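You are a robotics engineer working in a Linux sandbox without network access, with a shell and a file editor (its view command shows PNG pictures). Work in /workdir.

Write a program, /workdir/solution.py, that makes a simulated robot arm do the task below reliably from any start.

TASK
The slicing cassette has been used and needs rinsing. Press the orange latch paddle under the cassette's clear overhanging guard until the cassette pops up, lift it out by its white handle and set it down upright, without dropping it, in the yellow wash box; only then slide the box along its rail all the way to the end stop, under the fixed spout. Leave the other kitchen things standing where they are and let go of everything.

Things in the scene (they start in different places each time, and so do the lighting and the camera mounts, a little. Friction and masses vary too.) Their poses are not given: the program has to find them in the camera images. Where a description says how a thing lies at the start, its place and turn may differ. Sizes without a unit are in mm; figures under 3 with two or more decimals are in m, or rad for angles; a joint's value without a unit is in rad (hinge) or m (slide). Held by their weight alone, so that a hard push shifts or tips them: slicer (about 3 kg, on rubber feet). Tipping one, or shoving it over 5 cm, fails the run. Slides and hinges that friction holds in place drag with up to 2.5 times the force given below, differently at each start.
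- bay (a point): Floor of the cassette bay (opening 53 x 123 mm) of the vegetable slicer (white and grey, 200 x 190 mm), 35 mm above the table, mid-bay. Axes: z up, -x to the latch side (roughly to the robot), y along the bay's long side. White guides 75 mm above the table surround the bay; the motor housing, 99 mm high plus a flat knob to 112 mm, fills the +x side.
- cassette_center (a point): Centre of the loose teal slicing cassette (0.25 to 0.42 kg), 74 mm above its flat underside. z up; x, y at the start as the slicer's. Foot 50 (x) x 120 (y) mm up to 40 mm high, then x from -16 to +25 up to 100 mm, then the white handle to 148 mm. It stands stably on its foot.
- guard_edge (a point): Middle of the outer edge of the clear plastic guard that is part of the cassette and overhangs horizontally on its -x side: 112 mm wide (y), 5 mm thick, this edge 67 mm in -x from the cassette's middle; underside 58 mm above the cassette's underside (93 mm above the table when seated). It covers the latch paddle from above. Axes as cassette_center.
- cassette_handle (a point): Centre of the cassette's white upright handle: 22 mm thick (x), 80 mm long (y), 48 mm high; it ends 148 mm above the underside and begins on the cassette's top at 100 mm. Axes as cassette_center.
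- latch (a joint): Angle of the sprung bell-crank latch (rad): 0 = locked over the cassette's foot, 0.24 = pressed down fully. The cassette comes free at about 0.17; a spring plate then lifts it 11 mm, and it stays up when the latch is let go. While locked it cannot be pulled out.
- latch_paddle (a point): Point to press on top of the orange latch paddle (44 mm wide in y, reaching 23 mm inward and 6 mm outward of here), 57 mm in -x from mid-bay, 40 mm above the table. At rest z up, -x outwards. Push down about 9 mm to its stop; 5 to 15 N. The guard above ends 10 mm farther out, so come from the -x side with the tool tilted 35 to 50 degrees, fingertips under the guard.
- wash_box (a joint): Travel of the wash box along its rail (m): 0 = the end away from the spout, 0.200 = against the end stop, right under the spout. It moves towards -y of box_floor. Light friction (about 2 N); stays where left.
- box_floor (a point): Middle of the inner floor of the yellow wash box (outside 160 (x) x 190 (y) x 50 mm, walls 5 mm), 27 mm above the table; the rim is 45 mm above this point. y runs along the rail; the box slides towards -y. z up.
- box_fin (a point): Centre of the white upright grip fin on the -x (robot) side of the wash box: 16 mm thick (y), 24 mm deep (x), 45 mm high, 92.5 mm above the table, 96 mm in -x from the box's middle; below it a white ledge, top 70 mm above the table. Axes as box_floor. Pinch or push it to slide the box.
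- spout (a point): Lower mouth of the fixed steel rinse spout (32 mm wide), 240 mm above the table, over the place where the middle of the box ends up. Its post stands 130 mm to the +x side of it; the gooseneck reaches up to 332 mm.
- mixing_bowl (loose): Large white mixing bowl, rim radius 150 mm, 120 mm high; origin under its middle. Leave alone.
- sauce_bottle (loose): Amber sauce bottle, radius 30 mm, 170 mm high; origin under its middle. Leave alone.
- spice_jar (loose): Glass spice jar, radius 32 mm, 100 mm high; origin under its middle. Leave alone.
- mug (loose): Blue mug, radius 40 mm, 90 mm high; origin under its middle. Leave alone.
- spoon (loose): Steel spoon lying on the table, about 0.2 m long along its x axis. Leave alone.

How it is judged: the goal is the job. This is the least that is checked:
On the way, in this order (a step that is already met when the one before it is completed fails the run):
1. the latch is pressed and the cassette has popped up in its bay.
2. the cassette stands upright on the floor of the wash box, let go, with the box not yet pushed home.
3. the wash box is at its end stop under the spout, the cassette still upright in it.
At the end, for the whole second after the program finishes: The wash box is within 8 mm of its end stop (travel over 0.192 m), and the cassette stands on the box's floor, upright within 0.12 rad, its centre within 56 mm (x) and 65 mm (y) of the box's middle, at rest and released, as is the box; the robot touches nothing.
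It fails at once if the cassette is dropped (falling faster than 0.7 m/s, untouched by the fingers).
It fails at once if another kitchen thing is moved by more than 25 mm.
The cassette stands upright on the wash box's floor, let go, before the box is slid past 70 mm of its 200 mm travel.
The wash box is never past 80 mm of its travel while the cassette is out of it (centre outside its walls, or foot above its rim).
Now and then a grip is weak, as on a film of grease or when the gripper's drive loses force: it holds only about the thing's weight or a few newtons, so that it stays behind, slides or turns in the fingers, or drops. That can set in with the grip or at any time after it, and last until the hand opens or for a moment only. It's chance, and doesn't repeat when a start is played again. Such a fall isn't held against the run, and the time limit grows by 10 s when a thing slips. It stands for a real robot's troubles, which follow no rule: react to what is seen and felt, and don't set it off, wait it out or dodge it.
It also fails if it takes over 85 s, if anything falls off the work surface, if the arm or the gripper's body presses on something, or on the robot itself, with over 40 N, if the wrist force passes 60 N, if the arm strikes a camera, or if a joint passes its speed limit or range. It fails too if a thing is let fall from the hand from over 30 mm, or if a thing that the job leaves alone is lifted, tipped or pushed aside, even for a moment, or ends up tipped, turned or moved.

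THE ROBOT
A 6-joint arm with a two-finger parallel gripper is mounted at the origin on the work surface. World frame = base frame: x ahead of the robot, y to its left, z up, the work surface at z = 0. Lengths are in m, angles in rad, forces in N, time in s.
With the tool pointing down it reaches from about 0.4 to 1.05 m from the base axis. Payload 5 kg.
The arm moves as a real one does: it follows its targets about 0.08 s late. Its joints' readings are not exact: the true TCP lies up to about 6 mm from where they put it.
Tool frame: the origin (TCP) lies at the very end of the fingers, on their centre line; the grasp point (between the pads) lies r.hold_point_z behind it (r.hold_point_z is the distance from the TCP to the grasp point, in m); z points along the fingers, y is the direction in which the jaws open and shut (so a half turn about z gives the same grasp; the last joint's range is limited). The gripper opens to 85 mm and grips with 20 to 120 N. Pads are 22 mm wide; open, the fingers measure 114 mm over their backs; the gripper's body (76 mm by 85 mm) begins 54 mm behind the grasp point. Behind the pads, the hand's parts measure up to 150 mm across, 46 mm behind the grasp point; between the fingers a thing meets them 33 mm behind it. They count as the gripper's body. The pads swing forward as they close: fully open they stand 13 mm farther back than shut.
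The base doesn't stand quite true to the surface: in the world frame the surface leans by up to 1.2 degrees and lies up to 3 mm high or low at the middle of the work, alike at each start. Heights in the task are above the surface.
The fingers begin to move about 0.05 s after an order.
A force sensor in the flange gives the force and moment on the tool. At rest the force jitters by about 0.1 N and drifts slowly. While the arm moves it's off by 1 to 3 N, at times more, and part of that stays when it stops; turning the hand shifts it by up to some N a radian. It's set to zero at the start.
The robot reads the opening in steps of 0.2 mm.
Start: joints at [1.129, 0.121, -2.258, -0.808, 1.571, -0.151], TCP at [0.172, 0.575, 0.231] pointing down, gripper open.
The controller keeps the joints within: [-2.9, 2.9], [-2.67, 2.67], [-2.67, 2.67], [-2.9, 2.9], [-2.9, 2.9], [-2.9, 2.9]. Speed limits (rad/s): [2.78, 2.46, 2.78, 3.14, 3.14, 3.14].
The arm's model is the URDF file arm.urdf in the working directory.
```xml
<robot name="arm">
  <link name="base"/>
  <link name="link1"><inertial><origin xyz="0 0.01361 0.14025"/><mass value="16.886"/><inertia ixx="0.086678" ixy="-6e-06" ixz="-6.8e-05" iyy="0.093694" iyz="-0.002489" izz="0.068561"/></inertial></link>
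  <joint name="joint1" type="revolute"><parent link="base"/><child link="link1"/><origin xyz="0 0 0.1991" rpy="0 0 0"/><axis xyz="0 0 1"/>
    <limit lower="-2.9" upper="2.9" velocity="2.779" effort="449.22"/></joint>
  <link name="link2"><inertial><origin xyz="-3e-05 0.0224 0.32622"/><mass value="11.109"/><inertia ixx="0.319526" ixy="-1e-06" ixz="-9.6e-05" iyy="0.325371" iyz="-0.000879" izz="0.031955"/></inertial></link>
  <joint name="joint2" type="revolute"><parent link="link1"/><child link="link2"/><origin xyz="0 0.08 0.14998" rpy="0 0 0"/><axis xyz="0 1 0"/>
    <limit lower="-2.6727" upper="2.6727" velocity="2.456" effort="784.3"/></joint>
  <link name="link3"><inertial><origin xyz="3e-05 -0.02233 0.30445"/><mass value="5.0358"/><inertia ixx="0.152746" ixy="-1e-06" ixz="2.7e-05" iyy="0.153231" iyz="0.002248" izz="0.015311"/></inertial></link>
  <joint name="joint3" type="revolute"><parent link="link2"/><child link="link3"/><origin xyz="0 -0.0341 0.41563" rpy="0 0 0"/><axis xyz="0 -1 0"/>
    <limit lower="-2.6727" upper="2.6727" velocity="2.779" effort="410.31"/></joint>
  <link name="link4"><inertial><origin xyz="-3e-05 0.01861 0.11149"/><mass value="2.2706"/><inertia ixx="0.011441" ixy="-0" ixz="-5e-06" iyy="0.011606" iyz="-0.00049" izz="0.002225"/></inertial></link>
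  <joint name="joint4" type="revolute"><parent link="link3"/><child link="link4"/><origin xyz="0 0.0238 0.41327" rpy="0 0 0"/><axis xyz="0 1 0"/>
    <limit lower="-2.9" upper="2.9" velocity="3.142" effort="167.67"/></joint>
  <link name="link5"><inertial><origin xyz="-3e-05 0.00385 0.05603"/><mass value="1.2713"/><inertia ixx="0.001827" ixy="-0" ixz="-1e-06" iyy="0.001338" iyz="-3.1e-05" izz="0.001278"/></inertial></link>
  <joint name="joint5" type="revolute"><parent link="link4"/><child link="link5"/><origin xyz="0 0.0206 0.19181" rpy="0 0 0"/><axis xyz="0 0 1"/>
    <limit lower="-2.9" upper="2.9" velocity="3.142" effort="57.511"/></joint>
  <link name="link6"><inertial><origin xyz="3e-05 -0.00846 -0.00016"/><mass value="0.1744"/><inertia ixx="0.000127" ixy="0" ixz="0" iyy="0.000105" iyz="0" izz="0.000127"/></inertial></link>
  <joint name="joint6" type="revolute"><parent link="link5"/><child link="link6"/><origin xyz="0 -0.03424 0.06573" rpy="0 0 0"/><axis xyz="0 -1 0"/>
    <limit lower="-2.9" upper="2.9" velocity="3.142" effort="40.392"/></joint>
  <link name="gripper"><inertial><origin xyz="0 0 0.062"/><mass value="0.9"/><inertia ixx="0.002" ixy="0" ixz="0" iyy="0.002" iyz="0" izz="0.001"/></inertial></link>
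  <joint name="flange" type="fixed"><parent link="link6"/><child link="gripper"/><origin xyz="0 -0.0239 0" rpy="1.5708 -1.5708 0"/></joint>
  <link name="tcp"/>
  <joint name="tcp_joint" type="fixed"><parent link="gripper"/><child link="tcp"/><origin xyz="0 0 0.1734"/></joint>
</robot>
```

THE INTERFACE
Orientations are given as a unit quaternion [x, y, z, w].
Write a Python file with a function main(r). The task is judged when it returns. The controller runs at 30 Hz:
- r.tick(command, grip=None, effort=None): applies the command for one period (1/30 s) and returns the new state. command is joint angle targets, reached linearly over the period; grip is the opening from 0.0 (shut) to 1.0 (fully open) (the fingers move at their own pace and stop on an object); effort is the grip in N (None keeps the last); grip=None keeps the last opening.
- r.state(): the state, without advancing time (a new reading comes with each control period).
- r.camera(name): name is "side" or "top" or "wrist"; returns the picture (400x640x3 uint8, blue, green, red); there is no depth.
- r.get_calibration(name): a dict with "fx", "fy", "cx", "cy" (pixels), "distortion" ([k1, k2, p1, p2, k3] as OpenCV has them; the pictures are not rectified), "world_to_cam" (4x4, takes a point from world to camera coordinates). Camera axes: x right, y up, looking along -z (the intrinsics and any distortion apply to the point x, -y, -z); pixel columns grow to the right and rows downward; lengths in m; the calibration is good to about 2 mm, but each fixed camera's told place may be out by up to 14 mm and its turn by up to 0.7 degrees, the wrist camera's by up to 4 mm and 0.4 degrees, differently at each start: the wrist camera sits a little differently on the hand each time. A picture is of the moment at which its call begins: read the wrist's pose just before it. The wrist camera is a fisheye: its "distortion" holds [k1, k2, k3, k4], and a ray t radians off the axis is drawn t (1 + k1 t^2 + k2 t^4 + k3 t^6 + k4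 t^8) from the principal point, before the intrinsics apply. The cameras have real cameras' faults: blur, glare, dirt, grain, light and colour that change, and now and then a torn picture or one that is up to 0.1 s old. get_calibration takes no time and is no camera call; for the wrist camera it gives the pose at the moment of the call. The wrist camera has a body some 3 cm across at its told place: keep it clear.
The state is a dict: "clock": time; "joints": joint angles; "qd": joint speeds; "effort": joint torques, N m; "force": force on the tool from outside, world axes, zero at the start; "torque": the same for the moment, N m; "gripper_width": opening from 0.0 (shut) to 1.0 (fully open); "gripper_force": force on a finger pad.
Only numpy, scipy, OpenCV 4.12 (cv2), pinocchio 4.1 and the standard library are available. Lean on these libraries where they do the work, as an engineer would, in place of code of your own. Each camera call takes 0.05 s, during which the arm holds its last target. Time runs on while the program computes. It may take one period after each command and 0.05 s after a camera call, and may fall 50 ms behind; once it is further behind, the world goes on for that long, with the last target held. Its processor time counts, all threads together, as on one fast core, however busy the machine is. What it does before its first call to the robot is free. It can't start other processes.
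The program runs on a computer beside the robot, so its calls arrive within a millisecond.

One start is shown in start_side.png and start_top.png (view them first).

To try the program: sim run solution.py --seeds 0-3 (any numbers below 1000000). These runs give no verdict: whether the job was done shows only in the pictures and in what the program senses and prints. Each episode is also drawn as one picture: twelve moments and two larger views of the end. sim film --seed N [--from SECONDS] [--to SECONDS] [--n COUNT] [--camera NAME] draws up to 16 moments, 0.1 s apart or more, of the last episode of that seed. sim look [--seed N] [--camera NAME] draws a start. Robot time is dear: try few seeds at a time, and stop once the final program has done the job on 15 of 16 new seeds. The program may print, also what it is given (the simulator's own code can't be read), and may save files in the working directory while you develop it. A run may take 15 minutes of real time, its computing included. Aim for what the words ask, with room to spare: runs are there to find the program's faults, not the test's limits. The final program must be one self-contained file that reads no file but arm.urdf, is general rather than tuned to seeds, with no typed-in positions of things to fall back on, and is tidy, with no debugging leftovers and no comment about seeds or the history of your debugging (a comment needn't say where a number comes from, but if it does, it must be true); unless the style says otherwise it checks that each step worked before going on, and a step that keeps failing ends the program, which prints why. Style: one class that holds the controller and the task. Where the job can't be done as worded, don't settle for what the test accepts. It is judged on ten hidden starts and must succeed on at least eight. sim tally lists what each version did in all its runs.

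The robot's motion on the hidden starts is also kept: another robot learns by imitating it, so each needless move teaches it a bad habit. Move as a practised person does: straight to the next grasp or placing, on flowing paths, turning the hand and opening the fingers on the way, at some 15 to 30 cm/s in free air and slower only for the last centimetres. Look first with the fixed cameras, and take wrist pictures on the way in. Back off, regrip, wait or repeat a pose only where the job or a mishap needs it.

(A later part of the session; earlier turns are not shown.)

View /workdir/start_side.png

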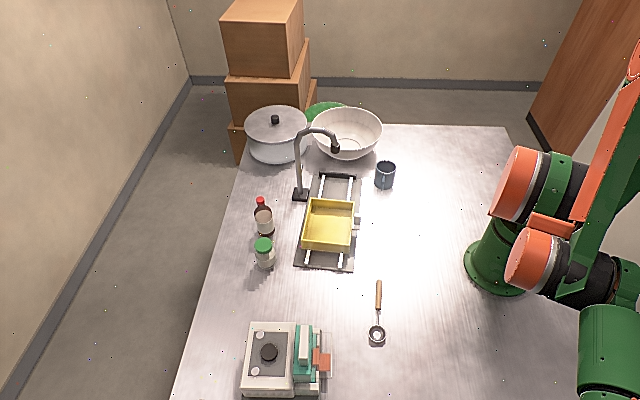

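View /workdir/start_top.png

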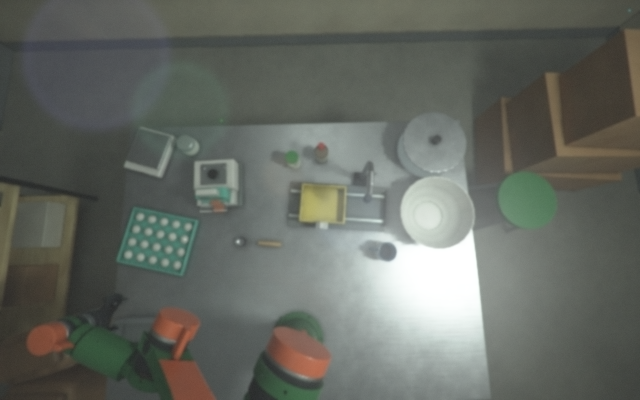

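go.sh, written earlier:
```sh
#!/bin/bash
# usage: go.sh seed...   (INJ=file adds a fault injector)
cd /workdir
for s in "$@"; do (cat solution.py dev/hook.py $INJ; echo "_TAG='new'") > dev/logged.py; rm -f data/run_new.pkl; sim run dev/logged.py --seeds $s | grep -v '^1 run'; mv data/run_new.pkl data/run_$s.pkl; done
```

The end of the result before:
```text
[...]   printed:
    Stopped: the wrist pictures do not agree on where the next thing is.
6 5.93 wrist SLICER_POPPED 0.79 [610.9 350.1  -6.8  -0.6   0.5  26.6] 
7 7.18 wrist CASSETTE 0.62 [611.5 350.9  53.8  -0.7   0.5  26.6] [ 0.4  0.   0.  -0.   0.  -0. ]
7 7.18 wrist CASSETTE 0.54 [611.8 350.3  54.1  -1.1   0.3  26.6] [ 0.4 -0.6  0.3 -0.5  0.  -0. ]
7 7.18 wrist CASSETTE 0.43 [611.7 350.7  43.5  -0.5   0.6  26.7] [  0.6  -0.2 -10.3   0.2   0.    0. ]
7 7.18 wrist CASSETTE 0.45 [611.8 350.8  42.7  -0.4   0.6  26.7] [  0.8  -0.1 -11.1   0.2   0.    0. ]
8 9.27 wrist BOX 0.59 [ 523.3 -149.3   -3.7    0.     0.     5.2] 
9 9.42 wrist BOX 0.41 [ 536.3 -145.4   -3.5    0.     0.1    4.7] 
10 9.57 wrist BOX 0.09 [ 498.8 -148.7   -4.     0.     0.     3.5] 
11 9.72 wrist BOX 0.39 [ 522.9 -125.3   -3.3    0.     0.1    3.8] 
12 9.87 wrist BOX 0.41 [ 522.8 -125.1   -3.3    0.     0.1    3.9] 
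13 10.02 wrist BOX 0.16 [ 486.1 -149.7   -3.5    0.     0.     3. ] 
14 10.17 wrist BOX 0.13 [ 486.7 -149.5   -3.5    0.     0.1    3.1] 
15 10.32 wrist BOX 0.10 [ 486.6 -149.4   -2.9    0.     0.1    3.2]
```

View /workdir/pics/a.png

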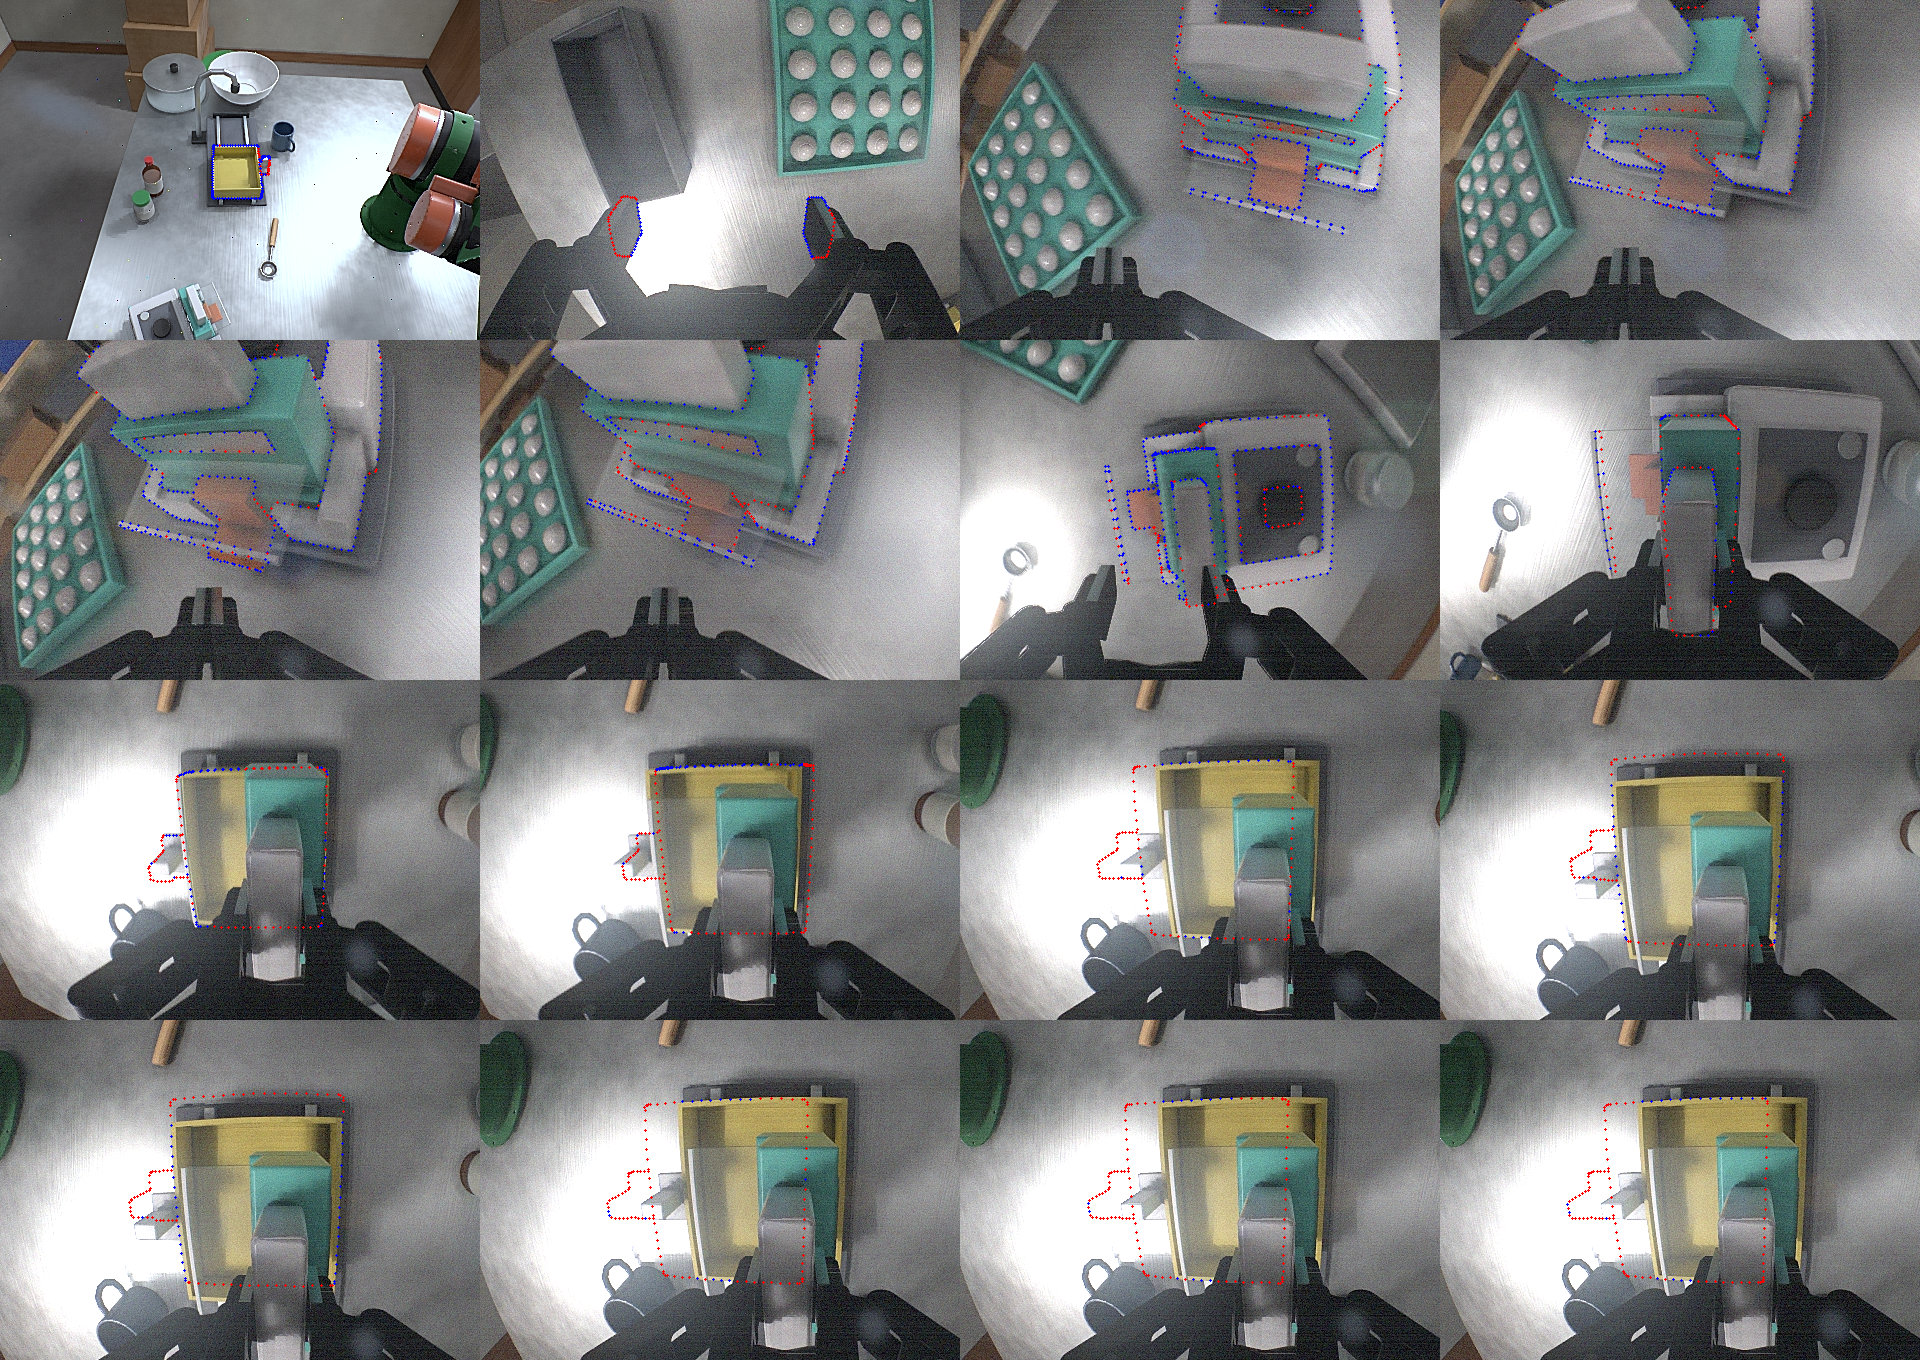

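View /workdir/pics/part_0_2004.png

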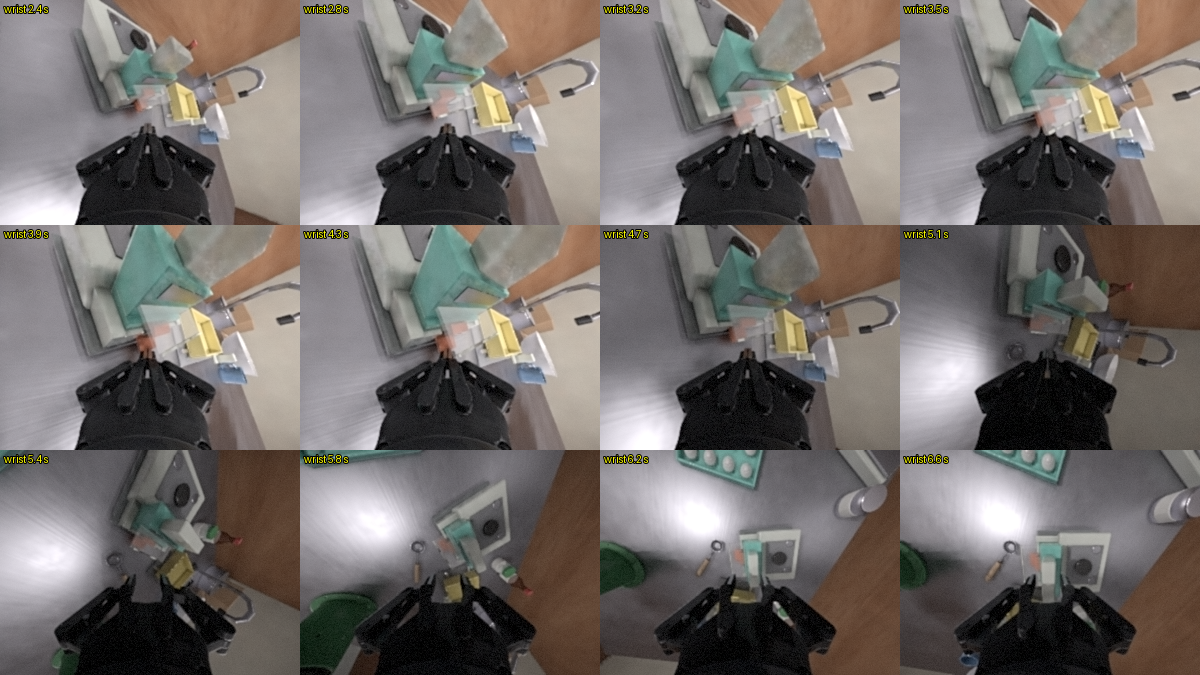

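```bash
cd /workdir; cat solution.py
```

```bash
cd /workdir; ls dev data | head -120; cat dev/vt.py dev/go.sh dev/show.py dev/ed.py; sim tally | tail -30
```

```text
"""Rinse job: unlatch the slicer's cassette, stand it in the wash box, slide the box under the spout.

Things are modelled as sets of coloured cuboids. They are found by matching these models to the
fixed cameras' pictures, and refined on the way in by fitting their edges in wrist pictures.
"""
from collections import deque
from functools import partial
from itertools import pairwise, product
from operator import itemgetter
from types import SimpleNamespace

import cv2
import numpy as np
import pinocchio as pin
from scipy.interpolate import make_interp_spline
from scipy.spatial.transform import Rotation
from scipy.special import comb

cv2.setNumThreads(1)

# ---------------------------------------------------------------------------------- shapes

TABLE, WHITE, GREY, BLACK, TEAL, ORANGE, YELLOW, RED, GREEN = range(9)
# Look of each material: brightness, red against green, yellow against blue (see make_view).
LOOKS = np.array([[0, 0, 0], [.15, 0, .02], [-.06, 0, 0], [-.3, 0, 0], [.02, -.38, -.12],
                  [.02, .33, .34], [.02, .07, .55], [0, .6, .3], [0, -.5, .2]], np.float32)


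def make_model(parts, spacing=.004):
    """Cuboids (material, x0, x1, y0, y1, z0, z1 in mm), with sample points along their edges."""
    parts = np.array(parts, float)
    low, high = parts[:, 1::2] / 1000, parts[:, 2::2] / 1000
    points, directions = [], []
    for corner, size in zip(low, high - low) if spacing else ():
        for axis in range(3):
            count = int(min(size[axis] / spacing, size[axis] / spacing / 3 + 4))
            for side in ((0, 0), (0, 1), (1, 0), (1, 1)):
                for k in range(count):
                    points.append(corner + size * np.roll([(k + .5) / count, *side], axis))
                    directions.append(np.eye(3)[axis])
    return SimpleNamespace(low=low, high=high, material=parts[:, 0].astype(int),
                           points=np.array(points), directions=np.array(directions))


def raised(parts, height):
    return [(*part[:5], part[5] + 1000 * height, part[6] + 1000 * height) for part in parts]


# The cassette's origin is the middle of its underside; the slicer's is on the table below
# mid-bay, and the wash box's on the table below its middle.
CASSETTE_PARTS = [
    (TEAL, -25, 25, -60, 60, 0, 40),          # foot
    (TEAL, -16, 25, -60, 60, 40, 100),        # body
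    (WHITE, -10.5, 10.5, -39.5, 39.5, 101.5, 147.5),  # handle, less its rounded edges
    (GREY, -16.8, -15, -45, 45, 75, 91),      # blade
    (WHITE, -67, -64, -56, 56, 63, 67)]       # strip on the guard's edge
SLICER_PARTS = [
    (ORANGE, -63, -30, -22, 22, 36, 40),      # paddle
    (ORANGE, -34, -27, -20, 20, 40, 82),      # latch upright
    (ORANGE, -27, -18, -20, 20, 76, 82),      # latch hook
    (WHITE, -34, 27, 61.5, 77, 25, 75),       # guides
    (WHITE, -34, 27, -77, -61.5, 25, 75),
    (WHITE, -34, -26.5, 32, 61.5, 25, 71),
    (WHITE, -34, -26.5, -61.5, -32, 25, 71),
    (WHITE, 27, 152, -84, 84, 25, 98),        # motor housing
    (GREY, 48, 138, -55, 55, 98, 100),        # top panel
    (BLACK, 74, 108, -17, 17, 100, 112)]      # knob
BOX_PARTS = [
    (YELLOW, -80, 80, -95, 95, 22, 27),       # floor
    (YELLOW, -80, -75, -95, 95, 22, 72),      # walls
    (YELLOW, 75, 80, -95, 95, 22, 72),
    (YELLOW, -80, 80, -95, -90, 22, 72),
    (YELLOW, -80, 80, 90, 95, 22, 72),
    (WHITE, -108, -84, -8, 8, 70, 115),       # fin
    (WHITE, -108, -80, -25, 25, 60, 70)]      # ledge
BAY_FLOOR, POP_UP, BOX_FLOOR, TRAVEL = .035, .011, .027, .200
RAIL_END, RAIL_STOP = .110, -.310             # y of the bars' visible ends, with the box at travel 0

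CASSETTE = make_model(CASSETTE_PARTS)
SLICER = make_model(SLICER_PARTS)
SLICER_LOCKED = make_model(SLICER_PARTS + raised(CASSETTE_PARTS, BAY_FLOOR))
SLICER_POPPED = make_model(SLICER_PARTS + raised(CASSETTE_PARTS, BAY_FLOOR + POP_UP))
BOX = make_model(BOX_PARTS)
# In the tool frame: the pads of the fully open hand.
OPEN_PADS = make_model([(BLACK, -10.5, 10.5, 42.5, 50, -36, -14.5),
                        (BLACK, -10.5, 10.5, -50, -42.5, -36, -14.5)], spacing=.0012)

# What the hand must keep clear of when it picks up a fallen cassette.
CASSETTE_BULK = make_model(CASSETTE_PARTS + [(WHITE, -67, -16, -56, 56, 58, 63)])
SLICER_BULK = make_model(SLICER_PARTS + [(GREY, -40, 160, -95, 95, 0, 25)])
RAIL = make_model([(GREY, -97, 97, -120, 320, 0, 22),         # origin on the table below the spout
                   (GREY, -20, 20, -20, 20, 236, 320),        # spout
                   (GREY, 0, 140, -15, 15, 280, 336),         # gooseneck
                   (GREY, 113, 147, -17, 17, 0, 300)])        # post
BOTTLE = make_model([(GREY, -26, 26, -26, 26, 0, 125), (WHITE, -27, 27, -27, 27, 30, 90),
                     (RED, -13, 13, -13, 13, 135, 170)])
JAR = make_model([(WHITE, -28, 28, -28, 28, 0, 82), (GREEN, -29, 29, -29, 29, 82, 100)])
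# Ways in which the cassette can lie: on its foot, an end, its back or the guard, or propped on a rim.
RESTING = [("x", 0), ("x", 90), ("x", -90), ("y", 90), ("y", -54), ("y", -125), ("x", 30), ("x", -30), ("y", 45)]


def hand_parts(gap):
    """Cuboids of the fingers, their links, the gripper's body and the wrist, in the tool frame."""
    half = 500 * gap
    tip = -13 * (half / 42.5) ** 2.5
    finger = [(11, half, half + 7.5, tip - 38, tip), (8, half, half + 14.5, tip - 40, tip - 12),
              (19.5, half, half + 27, tip - 60, tip - 42), (17, 0, 66 + half / 5, -105, -62)]
    return [(BLACK, -x, x, *sorted((side * y0, side * y1)), z0, z1)
            for x, y0, y1, z0, z1 in finger for side in (1, -1)] + [(BLACK, -40, 40, -43, 43, -300, -92)]


def hand_outline(gap):
    """Cuboids that cover what the hand hides from the wrist camera."""
    return make_model(hand_parts(gap) + [(BLACK, -300, 20, -72, 72, -140, -48)], spacing=None)


def hand_points(gap):
    """Points on the hand and the wrist camera."""
    return make_model(hand_parts(gap) + [(BLACK, 60, 96, -16, 20, -161, -125)], spacing=.007).points


SHUT_HAND = hand_points(0.)


# -------------------------------------------------------------------------------- geometry

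AXES = dict(zip("xyz", np.eye(3)))
UP = AXES["z"]


def frame(position=(0, 0, 0), axes="z", angles=0.):
    """Homogeneous pose from a position and successive turns about its own axes."""
    pose = np.eye(4)
    for axis, angle in zip(axes, np.atleast_1d(angles)):
        pose[:3, :3] = pose[:3, :3] @ pin.exp3(angle * AXES[axis])
    pose[:3, 3] = position
    return pose


def apply(pose, points):
    return np.asarray(points) @ pose[:3, :3].T + pose[:3, 3]


def shifted(pose, offset):
    result = pose.copy()
    result[:3, 3] += offset
    return result


def best_of(results):
    return max(results, key=itemgetter(0))


def unit(vectors):
    return vectors / (np.linalg.norm(vectors, axis=-1, keepdims=True) + 1e-12)


def cast(model, origin, rays, shrink=0.):
    """First hit of each ray on a model: distance in ray lengths, and material (TABLE if none)."""
    near, far = 0., np.inf
    for axis in range(3):
        inverse = 1 / (rays[:, axis] + 1e-12)
        a = np.outer(model.low[:, axis] + shrink - origin[axis], inverse)
        b = np.outer(model.high[:, axis] - shrink - origin[axis], inverse)
        near, far = np.maximum(near, np.minimum(a, b)), np.minimum(far, np.maximum(a, b))
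    near[near > far] = np.inf
    distance = near.min(0)
    return distance, np.where(np.isfinite(distance), model.material[near.argmin(0)], TABLE)


# ---------------------------------------------------------------------------------- vision

def make_view(image, calibration):
    """A picture with its camera, and colour features that depend little on the lighting."""
    colour = image.astype(np.float32)
    sample = colour[::8, ::8].reshape(-1, 3)
    level = sample.mean(1, keepdims=True)
    usable = (level[:, 0] >= np.percentile(level, 25)) & (level[:, 0] <= np.percentile(level, 75))
    colour /= np.median((sample[usable] + 1) / (level[usable] + 1), axis=0) * (np.median(level) + 1)
    mix = np.array([[.13, .14, .13], [0, -1, 1], [-1, .5, .5]], np.float32)
    features = cv2.transform(cv2.log(cv2.GaussianBlur(colour, (0, 0), .7) + .12), mix)
    return SimpleNamespace(colour=colour, features=features,
                           pose=np.linalg.inv(calibration["world_to_cam"]) @ np.diag([1., -1, -1, 1]),
                           focal=np.array([calibration["fx"], calibration["fy"]]),
                           centre=np.array([calibration["cx"], calibration["cy"]]),
                           distortion=np.array(calibration["distortion"], float))


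def project(view, points):
    """World points to pixels."""
    local = (points - view.pose[:3, 3]) @ view.pose[:3, :3]
    local[:, 2] = np.maximum(local[:, 2], 1e-3)
    if len(view.distortion) == 4:
        flat = cv2.fisheye.distortPoints((local[:, :2] / local[:, 2:])[None], np.eye(3), view.distortion)
    else:
        flat = cv2.projectPoints(local, np.zeros(3), np.zeros(3), np.eye(3), view.distortion)[0]
    return flat.reshape(-1, 2) * view.focal + view.centre


def sight_lines(view, pixels):
    """Pixels to unit rays in the world."""
    lens = cv2.fisheye if len(view.distortion) == 4 else cv2
    flat = ((pixels - view.centre) / view.focal).reshape(-1, 1, 2)
    flat = lens.undistortPoints(flat, np.eye(3), view.distortion).reshape(-1, 2)
    return unit(np.c_[flat, np.ones(len(flat))]) @ view.pose[:3, :3].T


def at_height(view, pixel, height):
    ray = sight_lines(view, np.asarray(pixel, float))[0]
    return view.pose[:3, 3] + ray * (height - view.pose[2, 3]) / ray[2]


def in_picture(view, pixels, margin=3):
    return ((pixels > margin) & (pixels < np.array(view.colour.shape[1::-1]) - 1 - margin)).all(-1)


def sample(image, pixels):
    return cv2.remap(image, pixels.astype(np.float32), None, cv2.INTER_LINEAR, borderMode=cv2.BORDER_REPLICATE)


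def unhidden(view, points, occluders):
    """Which world points the (model, pose) pairs in occluders leave in sight."""
    free = np.ones(len(points), bool)
    for model, pose in occluders:
        to_model = np.linalg.inv(pose)
        eye = apply(to_model, view.pose[:3, 3])
        free &= cast(model, eye, apply(to_model, points) - eye, -.003)[0] > 1
    return free


def match(view, model, pose, reach, cells=24, border=1, trust=(.5, 1, 1)):
    """Slide the model's drawing over the picture by up to reach; gives (correlation, moved pose).

    The drawing is cells wide plus a border, and trust weighs the three colour features.
    """
    outline = project(view, apply(pose, model.points[::7]))
    middle = apply(pose, model.points.mean(0))
    low = np.maximum(outline.min(0), 0)
    high = np.minimum(outline.max(0), view.colour.shape[1::-1])
    if (high - low).min() < 8:
        return -1., pose
    step = (high - low).max() / cells
    slack = int(np.ceil(reach * view.focal[0] / np.linalg.norm(middle - view.pose[:3, 3]) / step))
    counts, rim = ((high - low) / step).astype(int), border + slack
    grid = low + step * np.stack(np.meshgrid(*(np.arange(-rim, n + 1 + rim) for n in counts)), -1)
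    inner = grid[slack:-slack, slack:-slack]
    eye = apply(np.linalg.inv(pose), view.pose[:3, 3])
    material = cast(model, eye, sight_lines(view, inner) @ pose[:3, :3])[1]
    drawing = cv2.GaussianBlur(LOOKS[material.reshape(inner.shape[:2])], (0, 0), .7)
    seen = cv2.GaussianBlur(sample(view.features, grid), (0, 0), .7)
    trust = np.float32(trust)
    _, score, _, best = cv2.minMaxLoc(cv2.matchTemplate(seen * trust, drawing * trust, cv2.TM_CCOEFF_NORMED))
    pixel = project(view, middle[None])[0] + step * (np.array(best) - slack)
    return score, shifted(pose, at_height(view, pixel, middle[2]) - middle)


def colour_spots(view, materials, height, count):
    """Places ahead of the arm and within its reach where the given colours lie close together."""
    small = cv2.resize(view.features, None, fx=.25, fy=.25, interpolation=cv2.INTER_AREA)
    surround = cv2.medianBlur(np.clip(small * 200 + 128, 0, 255).astype(np.uint8), 41)
    chroma = (small - (surround - 128.) / 200)[..., 1:]
    pixels = 4. * np.dstack(np.indices(small.shape[:2])[::-1]) + 1.5
    rays = sight_lines(view, pixels).reshape(small.shape)
    places = view.pose[:3, 3] + rays * (height - view.pose[2, 3]) / np.minimum(rays[..., 2:], -.01)
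    strength = 1. * ((places[..., 0] > .25) & (np.linalg.norm(places, axis=2) < 1.))
    for material in materials:
        hue = unit(LOOKS[material, 1:])
        likeness = chroma @ hue - np.abs(chroma @ np.array([-hue[1], hue[0]]))
        strength *= cv2.GaussianBlur(np.clip(likeness - .02, 0, .2), (0, 0), 2.5) + 1e-4
    spots = []
    for _ in range(count):
        column, row = cv2.minMaxLoc(strength)[3]
        cv2.circle(strength, (column, row), 9, 0, -1)
        spots.append(places[row, column])
    return spots


def find_edges(view, model, pose, reach, occluders):
    """Look across the model's visible colour borders for the same borders in the picture.

    Gives model points, the borders' normals in the picture, the pixels found and their weights.
    """
    eye = apply(np.linalg.inv(pose), view.pose[:3, 3])
    world = apply(pose, model.points)
    keep = cast(model, eye, model.points - eye, .0002)[0] > 1
    keep &= in_picture(view, project(view, world)) & unhidden(view, world, occluders)
    points, directions = model.points[keep], model.directions[keep]
    across = .001 * unit(np.cross(directions, points - eye))
    ahead, behind = (cast(model, eye, points + side * across - eye)[1] for side in (1, -1))
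    keep = ahead != behind
    if keep.sum() < 12:
        return None
    points, directions, across = points[keep], directions[keep], across[keep]
    expected = LOOKS[ahead[keep]] - LOOKS[behind[keep]]
    pixels = project(view, apply(pose, points))
    normals = unit(project(view, apply(pose, points + .001 * directions)) - pixels)[:, ::-1] * [1, -1]
    normals *= np.sign(((project(view, apply(pose, points + across)) - pixels) * normals).sum(1))[:, None]

    steps = np.arange(-reach - 1.5, reach + 2)
    profile = sample(view.features, pixels[:, None] + steps[:, None] * normals[:, None])
    change = profile[:, 3:] - profile[:, :-3]
    along = np.einsum("nsc,nc->ns", change, unit(expected))
    contrast = along - .4 * np.sqrt(np.maximum((change ** 2).sum(2) - along ** 2, 0))
    offsets = steps[3:] - 1.5
    best = (contrast * (1 - .4 * (offsets / reach) ** 2)).argmax(1)
    weights = np.clip(contrast[np.arange(len(best)), best] / np.linalg.norm(expected, axis=1) * 4 - .3, 0, 1)

    steps = offsets[best, None] + np.arange(-2, 2.1, .5)
    profile = sample(view.colour, pixels[:, None] + steps[..., None] * normals[:, None])
    slope = (np.diff(profile, axis=1) ** 2).sum(2) + 1e-9
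    found = (slope * (steps[:, 1:] - .25)).sum(1) / slope.sum(1)
    return points, normals, pixels + found[:, None] * normals, weights


def fit(view, model, pose, spread, occluders=(), reaches=(8, 4, 2)):
< truncated lines 316-809 >
...d = (fit(view, model, slicer, NEARBY, view.hand, (4, 2))[0]
                              for model in (SLICER_LOCKED, SLICER_POPPED))
            if max(locked, popped) > .42 and abs(popped - locked) > .08:
                return popped > locked
            self.coast(.15)
        raise RuntimeError("cannot see whether the cassette has popped up")

    def lost(self):
        return self.width < self.grasp.width - .005

    def has_slipped(self):
        """Note where the cassette now is in the hand, and tell whether it has clearly moved there."""
        view = self.wrist_view()
        expected = view.tool @ self.held
        firm = fit(view, CASSETTE, expected, FIRM, view.hand, (5, 3, 2))[0]
        if firm > .75:
            return False
        share, seen = best_of(fit(view, CASSETTE, shifted(expected, (0, 0, -drop)), SLIDING, view.hand)
                              for drop in (.008, .02, .032))
        moved = (seen - expected)[:3, 3]
        if share < max(firm + .12, .42) or moved[2] > .002:
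            return False
        self.held = np.linalg.inv(view.tool) @ seen
        return np.linalg.norm(moved) > .007

    # ---- steps

    def approach_latch(self):
        """Sweep in towards the paddle, shutting the fingers and refining the slicer's pose."""
        start, first_guess = self.aim, self.slicer
        angles = choose_press(self.slicer, self.box, start)
        poses = press_poses(self.slicer, *angles)
        self.gap, self.effort = 0., 100
        self.move(poses.sweep, poses.far)
        seen = self.sight(SLICER_LOCKED, self.slicer, reach=.04)
        if seen is not None:
            self.slicer = seen
            leans = np.clip(angles[1] + np.arange(-10, 11, 5), -55, 55)
            angles = choose_press(seen, self.box, start, leans, doubt=0.)
        self.move(press_poses(self.slicer, *angles).near, speed=.16)
        self.slicer = self.confirm(SLICER_LOCKED, self.slicer, tolerance=.004)
        # The fixed camera's error is much the same for the box as for the slicer.
        self.box = shifted(self.box, (self.slicer - first_guess)[:3, 3])
        return angles

    def unlatch(self):
        """Press the paddle, then swing up over the handle of the popped-up cassette."""
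        angles = self.approach_latch()
        for attempt in range(3):
            self.move(press_poses(self.slicer, *angles).ready, speed=.10)
            self.slicer = self.confirm(SLICER_LOCKED, self.slicer)
            poses = press_poses(self.slicer, *angles)
            self.advance([(poses.touch, .05), (shifted(poses.bottom, (0, 0, -.003 * attempt)), .022)],
                         self.feels(self.slicer[:3, 2], 17 + 5 * attempt))
            self.move(poses.touch, poses.ready, speed=.10)
            self.move(poses.out, poses.clear, speed=.22)
            if self.has_popped_up():
                break
            self.move(poses.out, poses.near, speed=.16)
        else:
            raise RuntimeError("the cassette does not pop up when the latch is pressed")
        self.grasp, self.place = handle_grasp(), PLACE
        self.gap = self.grasp.gap
        take = self.in_bay() @ self.grasp.tool
        self.move(poses.rise, poses.over, backed_off(take, .05))
        self.move(backed_off(take, .03), speed=.13)
        self.slicer = self.confirm(SLICER_POPPED, self.slicer, tolerance=.004)
        self.cassette = self.in_bay()

    def take_handle(self):
        """Close in on the handle and grip it; tells whether it is between the pads."""
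        take = self.cassette @ self.grasp.tool
        blocked = self.feels(-take[:3, 2], 15)
        if self.move(take, speed=.11 if self.grasp.plain else .03, until=blocked) or self.coast(.3, blocked):
            self.halt()
            return False
        self.grip(40 if self.cassette[2, 2] > .98 else 90)
        self.held = np.linalg.inv(self.grasp.tool)
        return abs(self.width - self.grasp.width) < .005

    def lift(self):
        """Lift the cassette straight up; if it slides in the fingers, stand it back and grip again."""
        for _ in range(3):
            if not self.take_handle():
                return False
            rise = max(CARRY_HEIGHT - .03 - (self.aim - self.box)[2, 3], .06)
            up = self.slicer[:3, 2]
            top = shifted(self.aim, rise * up)
            if self.move(shifted(self.aim, .05 * up), speed=.12, until=self.feels(-up, 25)):
                self.halt()
                return False
            # Only one that stood upright is put back; one that lay shifts a little as it comes free.
            if not (self.has_slipped() and self.cassette[2, 2] > .98):
                return not self.move(top, speed=.2, until=self.lost)
            self.brake()
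            self.coast()
            self.has_slipped()
            if self.lost() or not self.lower(self.cassette, overshoot=.002):
                return False
            self.release(self.grasp.gap)
        return False

    def carry(self):
        """Carry the cassette to above the box, bowing away from the things behind it; False if it is lost."""
        across, along = self.box[:3, 0], self.box[:3, 1]
        for _ in range(3):
            put = self.box @ self.place @ np.linalg.inv(self.held)
            top, over = shifted(self.aim, (0, 0, .03)), shifted(put, (0, 0, .105))
            way = (over - top)[:3, 3]
            ahead = (way @ along) * along
            bow = shifted(top, min(way @ across, 0) * across + .12 * ahead)
            bumped = self.feels(unit(UP - unit(way)), 14)

            def trouble():
                return self.lost() or bumped()

            if not (self.move(top, bow, shifted(over, -.12 * ahead), until=trouble)
                    or self.move(over, shifted(put, (0, 0, .07)), speed=.2, until=trouble)):
                self.check_box()
                return not self.lost()
            if self.lost() or not self.rise_clear():
                return False
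        raise RuntimeError("the cassette keeps bumping into something on the way to the box")

    def rise_clear(self):
        """After an unexpected touch: go up, and see how the cassette hangs now; False if it is lost."""
        self.halt()
        self.move(shifted(self.aim, (0, 0, .03)), speed=.15)
        self.coast()
        self.has_slipped()
        return not self.lost()

    def lower(self, goal, overshoot):
        """Lower the cassette to goal, creeping at the end until it is felt to land; False if it is lost."""
        def above(height):
            return shifted(goal @ np.linalg.inv(self.held), (0, 0, height))

        landed = self.feels(UP, 5.5)

        def done():
            return landed() or self.lost()

        if (self.aim - above(.05))[2, 3] > 0:
            touched = self.move(above(.045), speed=.15, until=done) or self.move(above(.028), speed=.06, until=done)
            if not touched and self.has_slipped():
                self.brake()
        creep = .0055 if self.grasp.plain else .015
        legs = [(above(creep + .005), .06), (above(creep), .035), (above(-overshoot), .01)]
        self.advance([leg for leg in legs if leg[0][2, 3] < self.aim[2, 3]], done)
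        return not self.lost()

    def stands_in_box(self):
        """Whether the cassette is upright on the box's floor and leaves the hand room to push."""
        local = np.linalg.inv(self.box) @ self.cassette
        pusher = apply(choose_push(self.box)(0), SHUT_HAND)
        return (local[2, 2] > np.cos(.08) and (np.abs(local[:3, 3] - (0, 0, BOX_FLOOR)) < (.052, .06, .012)).all()
                and clearance(pusher, [(CASSETTE_BULK, self.cassette)]) > .005)

    def set_down(self):
        """Stand the cassette on the box's floor and let go."""
        for _ in range(3):
            # Expect the floor no lower than the table under the slicer suggests.
            sunk = max((self.slicer - self.box)[:3, 3] @ self.slicer[:3, 2], 0)
            if not self.lower(shifted(self.box @ self.place, sunk * UP), overshoot=.007 + sunk):
                return False
            self.cassette = self.pose @ self.held
            if not self.stands_in_box():
                self.has_slipped()
                self.cassette = self.pose @ self.held
            if self.stands_in_box():
                self.release(self.grasp.gap)
                return True
            if not self.rise_clear():
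                return False
            self.check_box()
        raise RuntimeError("the cassette does not go down to the floor of the box")

    def withdraw(self):
        """Back the open hand out and up, and come to rest pointing down above where it was."""
        out, above = backed_off(self.aim, .05), lookout(self.aim[:2, 3])
        self.move(out, speed=.15)
        self.move(shifted(out, (0, 0, max(.26 - out[2, 3], 0))), above)
        self.coast()

    def find_again(self):
        """After losing the cassette: open the hand, rise, and look for it from above."""
        near = self.pose[:3, 3]
        self.gap = self.grasp.gap
        self.brake()
        self.withdraw()
        self.gap = FULL_GAP
        resting = [frame(angles=yaw) @ frame(axes=axis, angles=np.radians(angle))
                   for axis, angle in RESTING for yaw in np.radians(range(0, 360, 20))]
        tumbled = [frame(axes="xyz", angles=angles) for angles in Rotation.random(500, 0).as_euler("XYZ")]
        for orientations, enough in ((resting, .62), (resting + tumbled, .52), (resting + tumbled, .4)):
            view = self.wrist_view()
            score, self.cassette = find_cassette(view, near, orientations, view.hand + [(SLICER, self.slicer)])
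            if score > enough:
                self.notice_box_shift(view)
                return
            # Bring the likeliest place out from behind the hand, keeping short of the spout.
            target = near - (0, .08, 0) if self.cassette is None else apply(self.cassette, (0, 0, .06))
            self.move(lookout((target[0], max(target[1] - .02, self.box[1, 3] - .05))))
            self.coast()
        raise RuntimeError("the cassette slipped from the hand and cannot be found")

    def notice_box_shift(self, view):
        """The falling cassette may have knocked the box along its rail."""
        hidden = view.hand + [(CASSETTE, self.cassette)]
        share, seen = best_of(fit(view, BOX, self.box @ frame((0, y, 0)), NEARBY, hidden) for y in (0, -.015, -.03))
        if share > .65:
            self.travel = max(self.travel - (seen - self.box)[:3, 3] @ seen[:3, 1], 0)
            self.box = seen

    def approach_again(self):
        """Bring the open hand in front of the handle of a cassette that may lie in any way."""
        offset = (np.linalg.inv(self.in_bay(0)) @ self.cassette)[:3, 3]
        if np.linalg.norm(offset) < .02 and self.cassette[2, 2] > .99 and not self.has_popped_up():
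            self.move(press_poses(self.slicer, *choose_press(self.slicer, self.box, self.aim)).sweep)
            self.unlatch()
            return
        bystanders = find_bystanders(self.overview, self.slicer)
        rail = self.box @ frame((0, self.travel - TRAVEL, 0))
        fixtures = [(SLICER_BULK, self.slicer), (BOX, self.box), (RAIL, rail)]
        choice = choose_regrasp(self.aim, self.cassette, self.box, fixtures, bystanders)
        if choice is None:
            raise RuntimeError("the cassette lies where the hand cannot take its handle")
        self.grasp, self.place = choice
        self.gap = self.grasp.gap
        before = backed_off(self.cassette @ self.grasp.tool, .055)
        self.move(shifted(before, (0, 0, max(self.aim[2, 3] - before[2, 3], .02))), before, speed=.2)
        self.coast()
        view = self.wrist_view()
        share, seen = fit(view, CASSETTE, self.cassette, LOOSE, view.hand + [(SLICER, self.slicer)], (12, 6, 3, 2))
        if share > .45:
            self.cassette = seen

    def transfer(self):
        """Move the cassette from the bay into the box, taking it up again wherever it slips."""
        for _ in range(4):
            if self.lift() and self.carry() and self.set_down():
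                if not self.grasp.plain:
                    self.withdraw()
                return
            print("The cassette is not in the hand; looking for it.")
            self.find_again()
            if self.stands_in_box():
                return
            self.approach_again()
        raise RuntimeError("the cassette keeps slipping from the hand")

    def slide(self):
        """Push the box along its rail until the end stop is felt, and draw the hand away."""
        view = self.wrist_view()
        share, seen = fit(view, BOX, self.box, NEARBY, view.hand + [(CASSETTE, self.cassette)], (16, 8, 4, 2))
        if share > .6:
            # The closer look decides, unless the fixed camera saw the stop much nearer.
            travel = rail_travel(view, seen, stop_in_sight=False)
            self.box, self.travel = seen, travel if travel > self.travel - .012 else self.travel
        else:
            self.box = self.confirm(BOX, self.box, [(CASSETTE, self.cassette)])
        pushing = choose_push(self.box)
        left, along = TRAVEL - self.travel, self.box[:3, 1]

        self.gap = HANDLE_GAP
        self.move(shifted(self.aim, (0, 0, max(.187 - (self.aim - self.box)[2, 3], 0))), speed=.2)
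        top = shifted(self.aim, (0, 0, .035))
        self.move(top, pushing(-.02, (top - pushing(0))[2, 3] - .01), pushing(-.022, .045))
        self.gap, self.effort = 0., 100
        self.move(pushing(-.022), pushing(-.004), speed=.13)
        self.move(pushing(.008), speed=.08)
        self.move(pushing(.08), speed=.17)
        legs = [(pushing(left - .022), .17), (pushing(left - .006), .06), (pushing(TRAVEL + .012), .011)]
        for _ in range(3):
            stopped = self.advance([leg for leg in legs if (self.aim - leg[0])[:3, 3] @ along > 0],
                                   self.feels(along, 6))
            pushed = left + (pushing(left) - self.pose)[:3, 3] @ along
            if stopped and pushed > left - .005:
                break
        else:
            raise RuntimeError("the box does not reach its end stop")
        self.move(shifted(self.aim, .02 * along), shifted(self.aim, .025 * along + (0, 0, .04)), speed=.15)
        self.coast()
        self.box, self.cassette = (shifted(pose, -pushed * along) for pose in (self.box, self.cassette))
        seen = self.confirm(BOX, self.box, [(CASSETTE, self.cassette)], tolerance=.006)
        if (seen - self.box)[:3, 3] @ along > .008:
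            raise RuntimeError("the box has not followed the hand to the end stop")

    def run(self):
        try:
            self.survey()
            self.calibrate_wrist()
            self.unlatch()
            self.transfer()
            self.slide()
            print("Done: the cassette stands in the wash box, under the spout.")
        except RuntimeError as reason:
            print(f"Stopped: {reason}.")
            self.coast()


def main(r):
    RinseJob(r).run()
```

```text
data:
drop_1.pkl
drop_2.pkl
drop_3.pkl
drop_3b.pkl
drop_4.pkl
drop_4b.pkl
drop_5.pkl
drop_5b.pkl
looks
run_1.pkl
run_101.pkl
run_102.pkl
run_11.pkl
run_124.pkl
run_134.pkl
run_140.pkl
run_149.pkl
run_2.pkl
run_2000.pkl
run_2001.pkl
run_2002.pkl
run_2003.pkl
run_2004.pkl
run_2005.pkl
run_2006.pkl
run_2007.pkl
run_2015.pkl
run_3.pkl
run_4.pkl
run_5.pkl
run_6.pkl
run_7.pkl
run_8.pkl
run_9.pkl
start_0.pkl
start_1.pkl
start_10.pkl
start_11.pkl
start_2.pkl
start_3.pkl
start_4.pkl
start_5.pkl
start_6.pkl
start_7.pkl
start_8.pkl
start_9.pkl
survey.pkl
weak_8.pkl

dev:
a.py
b.py
ctl.py
ed.py
go.sh
grab.py
hook.py
inj.py
inj.sh
lib.py
logged.py
plan.py
rec.py
show.py
sum.py
survey.py
t1.py
t10.py
t11.py
t2.py
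t3.py
t4.py
t5.py
t6.py
t7.py
t8.py
t9.py
tri.py
vision.py
vt.py
import sys;sys.path.insert(0,"/workdir")
from solution import *
import pickle,time
from lib import fk,grid
def draw(view,model,pose,z=3,size=(300,225),occ=()):
    im=np.clip(view.colour*110,0,255).astype(np.uint8);c=project(view,apply(pose,model.points.mean(0))[None])[0]
    o=np.clip(c-np.array(size)/2,0,np.array([640,400])-size).astype(int)
    im=cv2.resize(im[o[1]:o[1]+size[1],o[0]:o[0]+size[0]],None,fx=z,fy=z,interpolation=cv2.INTER_CUBIC)
    e=find_edges(view,model,pose,2,occ)
    if e:
      for p,f,w in zip(project(view,apply(pose,e[0])),e[2],e[3]):
        cv2.circle(im,tuple(np.round((p-o+.5)*z-.5).astype(int)),1 if z<3 else 2,(255,0,0) if w>.2 and np.linalg.norm(p-f)<1.3 else (0,0,255),-1)
    return im
def pp(T): return np.r_[T[:3,3]*1000,Rotation.from_matrix(T[:3,:3]).as_euler('XYZ',degrees=True)].round(1)
def mount(d,k=0):
    v=make_view(d['wrist'][1][k],d['wrist'][0]);T=fk(d['state']['joints']);v.pose=np.linalg.inv(T)@v.pose
    s,P=fit(v,OPEN_PADS,np.eye(4),[.004]*3+[1e-5]*3,reaches=(14,8,4,2));return v,s,P
#!/bin/bash
# usage: go.sh seed...   (INJ=file adds a fault injector)
cd /workdir
for s in "$@"; do (cat solution.py dev/hook.py $INJ; echo "_TAG='new'") > dev/logged.py; rm -f data/run_new.pkl; sim run dev/logged.py --seeds $s | grep -v '^1 run'; mv data/run_new.pkl data/run_$s.pkl; done
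from vt import *
import solution as S
s=sys.argv[1];L=pickle.load(open(f'data/run_{s}.pkl','rb'))
if len(sys.argv)==2:
    out={}
    for i,n,p0,(q,P),vp,tool in L['fits']:
        nm,st,c,im=L['pics'][i];print(i,'%.2f'%st['clock'],nm,n,'%.2f'%q,pp(P),pp(handle_grasp().tool@np.linalg.inv(tool)@P) if n=='CASSETTE' and tool is not None else '')
        if n!='?':v=make_view(im,c);v.pose=vp;out[i]=draw(v,getattr(S,n),P,1,(480,340))
    cv2.imwrite('pics/a.png',grid(list(out.values()),4))
else:
    a,b,k=float(sys.argv[2]),float(sys.argv[3]),int(sys.argv[4]);pv=None
    for j,(q,g,st,nm) in enumerate(L['ticks']):
        p=fk(st['joints'])[:3,3];v=0 if pv is None else np.linalg.norm(p-pv[0])/(st['clock']-pv[1]);pv=(p,st['clock'])
        if a<=st['clock']<=b and j%k==0:print('%.2f'%st['clock'],(p*1e3).round(1),'v%3d'%(v*1e3),'F',st['force'].round(1),'w%.1f gf%.0f'%(st['gripper_width']*85,st['gripper_force']),*nm[:0:-1][:3])
s=open('/workdir/solution.py').read()
def rep(a,b):
    global s
    assert s.count(a)==1,(s.count(a),a);s=s.replace(a,b)
def between(a,b,new):
    global s
    i=s.index(a);j=s.index(b,i);s=s[:i]+new+s[j:]
def save(): open('/workdir/solution.py','w').write(s)
versions 1-18: 33 runs
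version 19, dev/logged.py: 1 runs, on seeds 5; peak wrist force 17 N, highest fall 21 mm, largest shift of a thing to be left alone 0 mm
version 20, dev/logged.py: 1 runs, on seeds 4; peak wrist force 18 N, highest fall 40 mm, largest shift of a thing to be left alone 0 mm
version 21, dev/logged.py: 6 runs, on seeds 101-102,124,134,140,149; peak wrist force 40 N, highest fall 1 mm, largest shift of a thing to be left alone 0 mm
version 22, dev/logged.py: 3 runs, on seeds 101,124,134; peak wrist force 24 N, highest fall 0 mm, largest shift of a thing to be left alone 0 mm
version 23, dev/logged.py: 1 runs, on seeds 6; peak wrist force 56 N, highest fall 1 mm, largest shift of a thing to be left alone 0 mm
version 24, dev/logged.py: 1 runs, on seeds 7; peak wrist force 62 N, highest fall 1 mm, largest shift of a thing to be left alone 0 mm
version 25, dev/logged.py: 1 runs, on seeds 8; peak wrist force 20 N, highest fall 65 mm, largest shift of a thing to be left alone 0 mm
version 26, dev/logged.py: 1 runs, on seeds 6; peak wrist force 17 N, highest fall 14 mm, largest shift of a thing to be left alone 0 mm
version 27, dev/logged.py: 1 runs, on seeds 7; peak wrist force 21 N, highest fall 1 mm, largest shift of a thing to be left alone 0 mm
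version 28, dev/logged.py: 1 runs, on seeds 8; peak wrist force 20 N, highest fall 1 mm, largest shift of a thing to be left alone 0 mm
version 29, dev/logged.py: 9 runs, on seeds 2000-2007,2015; peak wrist force 29 N, highest fall 1 mm, largest shift of a thing to be left alone 0 mm
version 30, solution.py as it stands: 8 runs, on seeds 2008-2015; peak wrist force 27 N, highest fall 2 mm, largest shift of a thing to be left alone 0 mm
```

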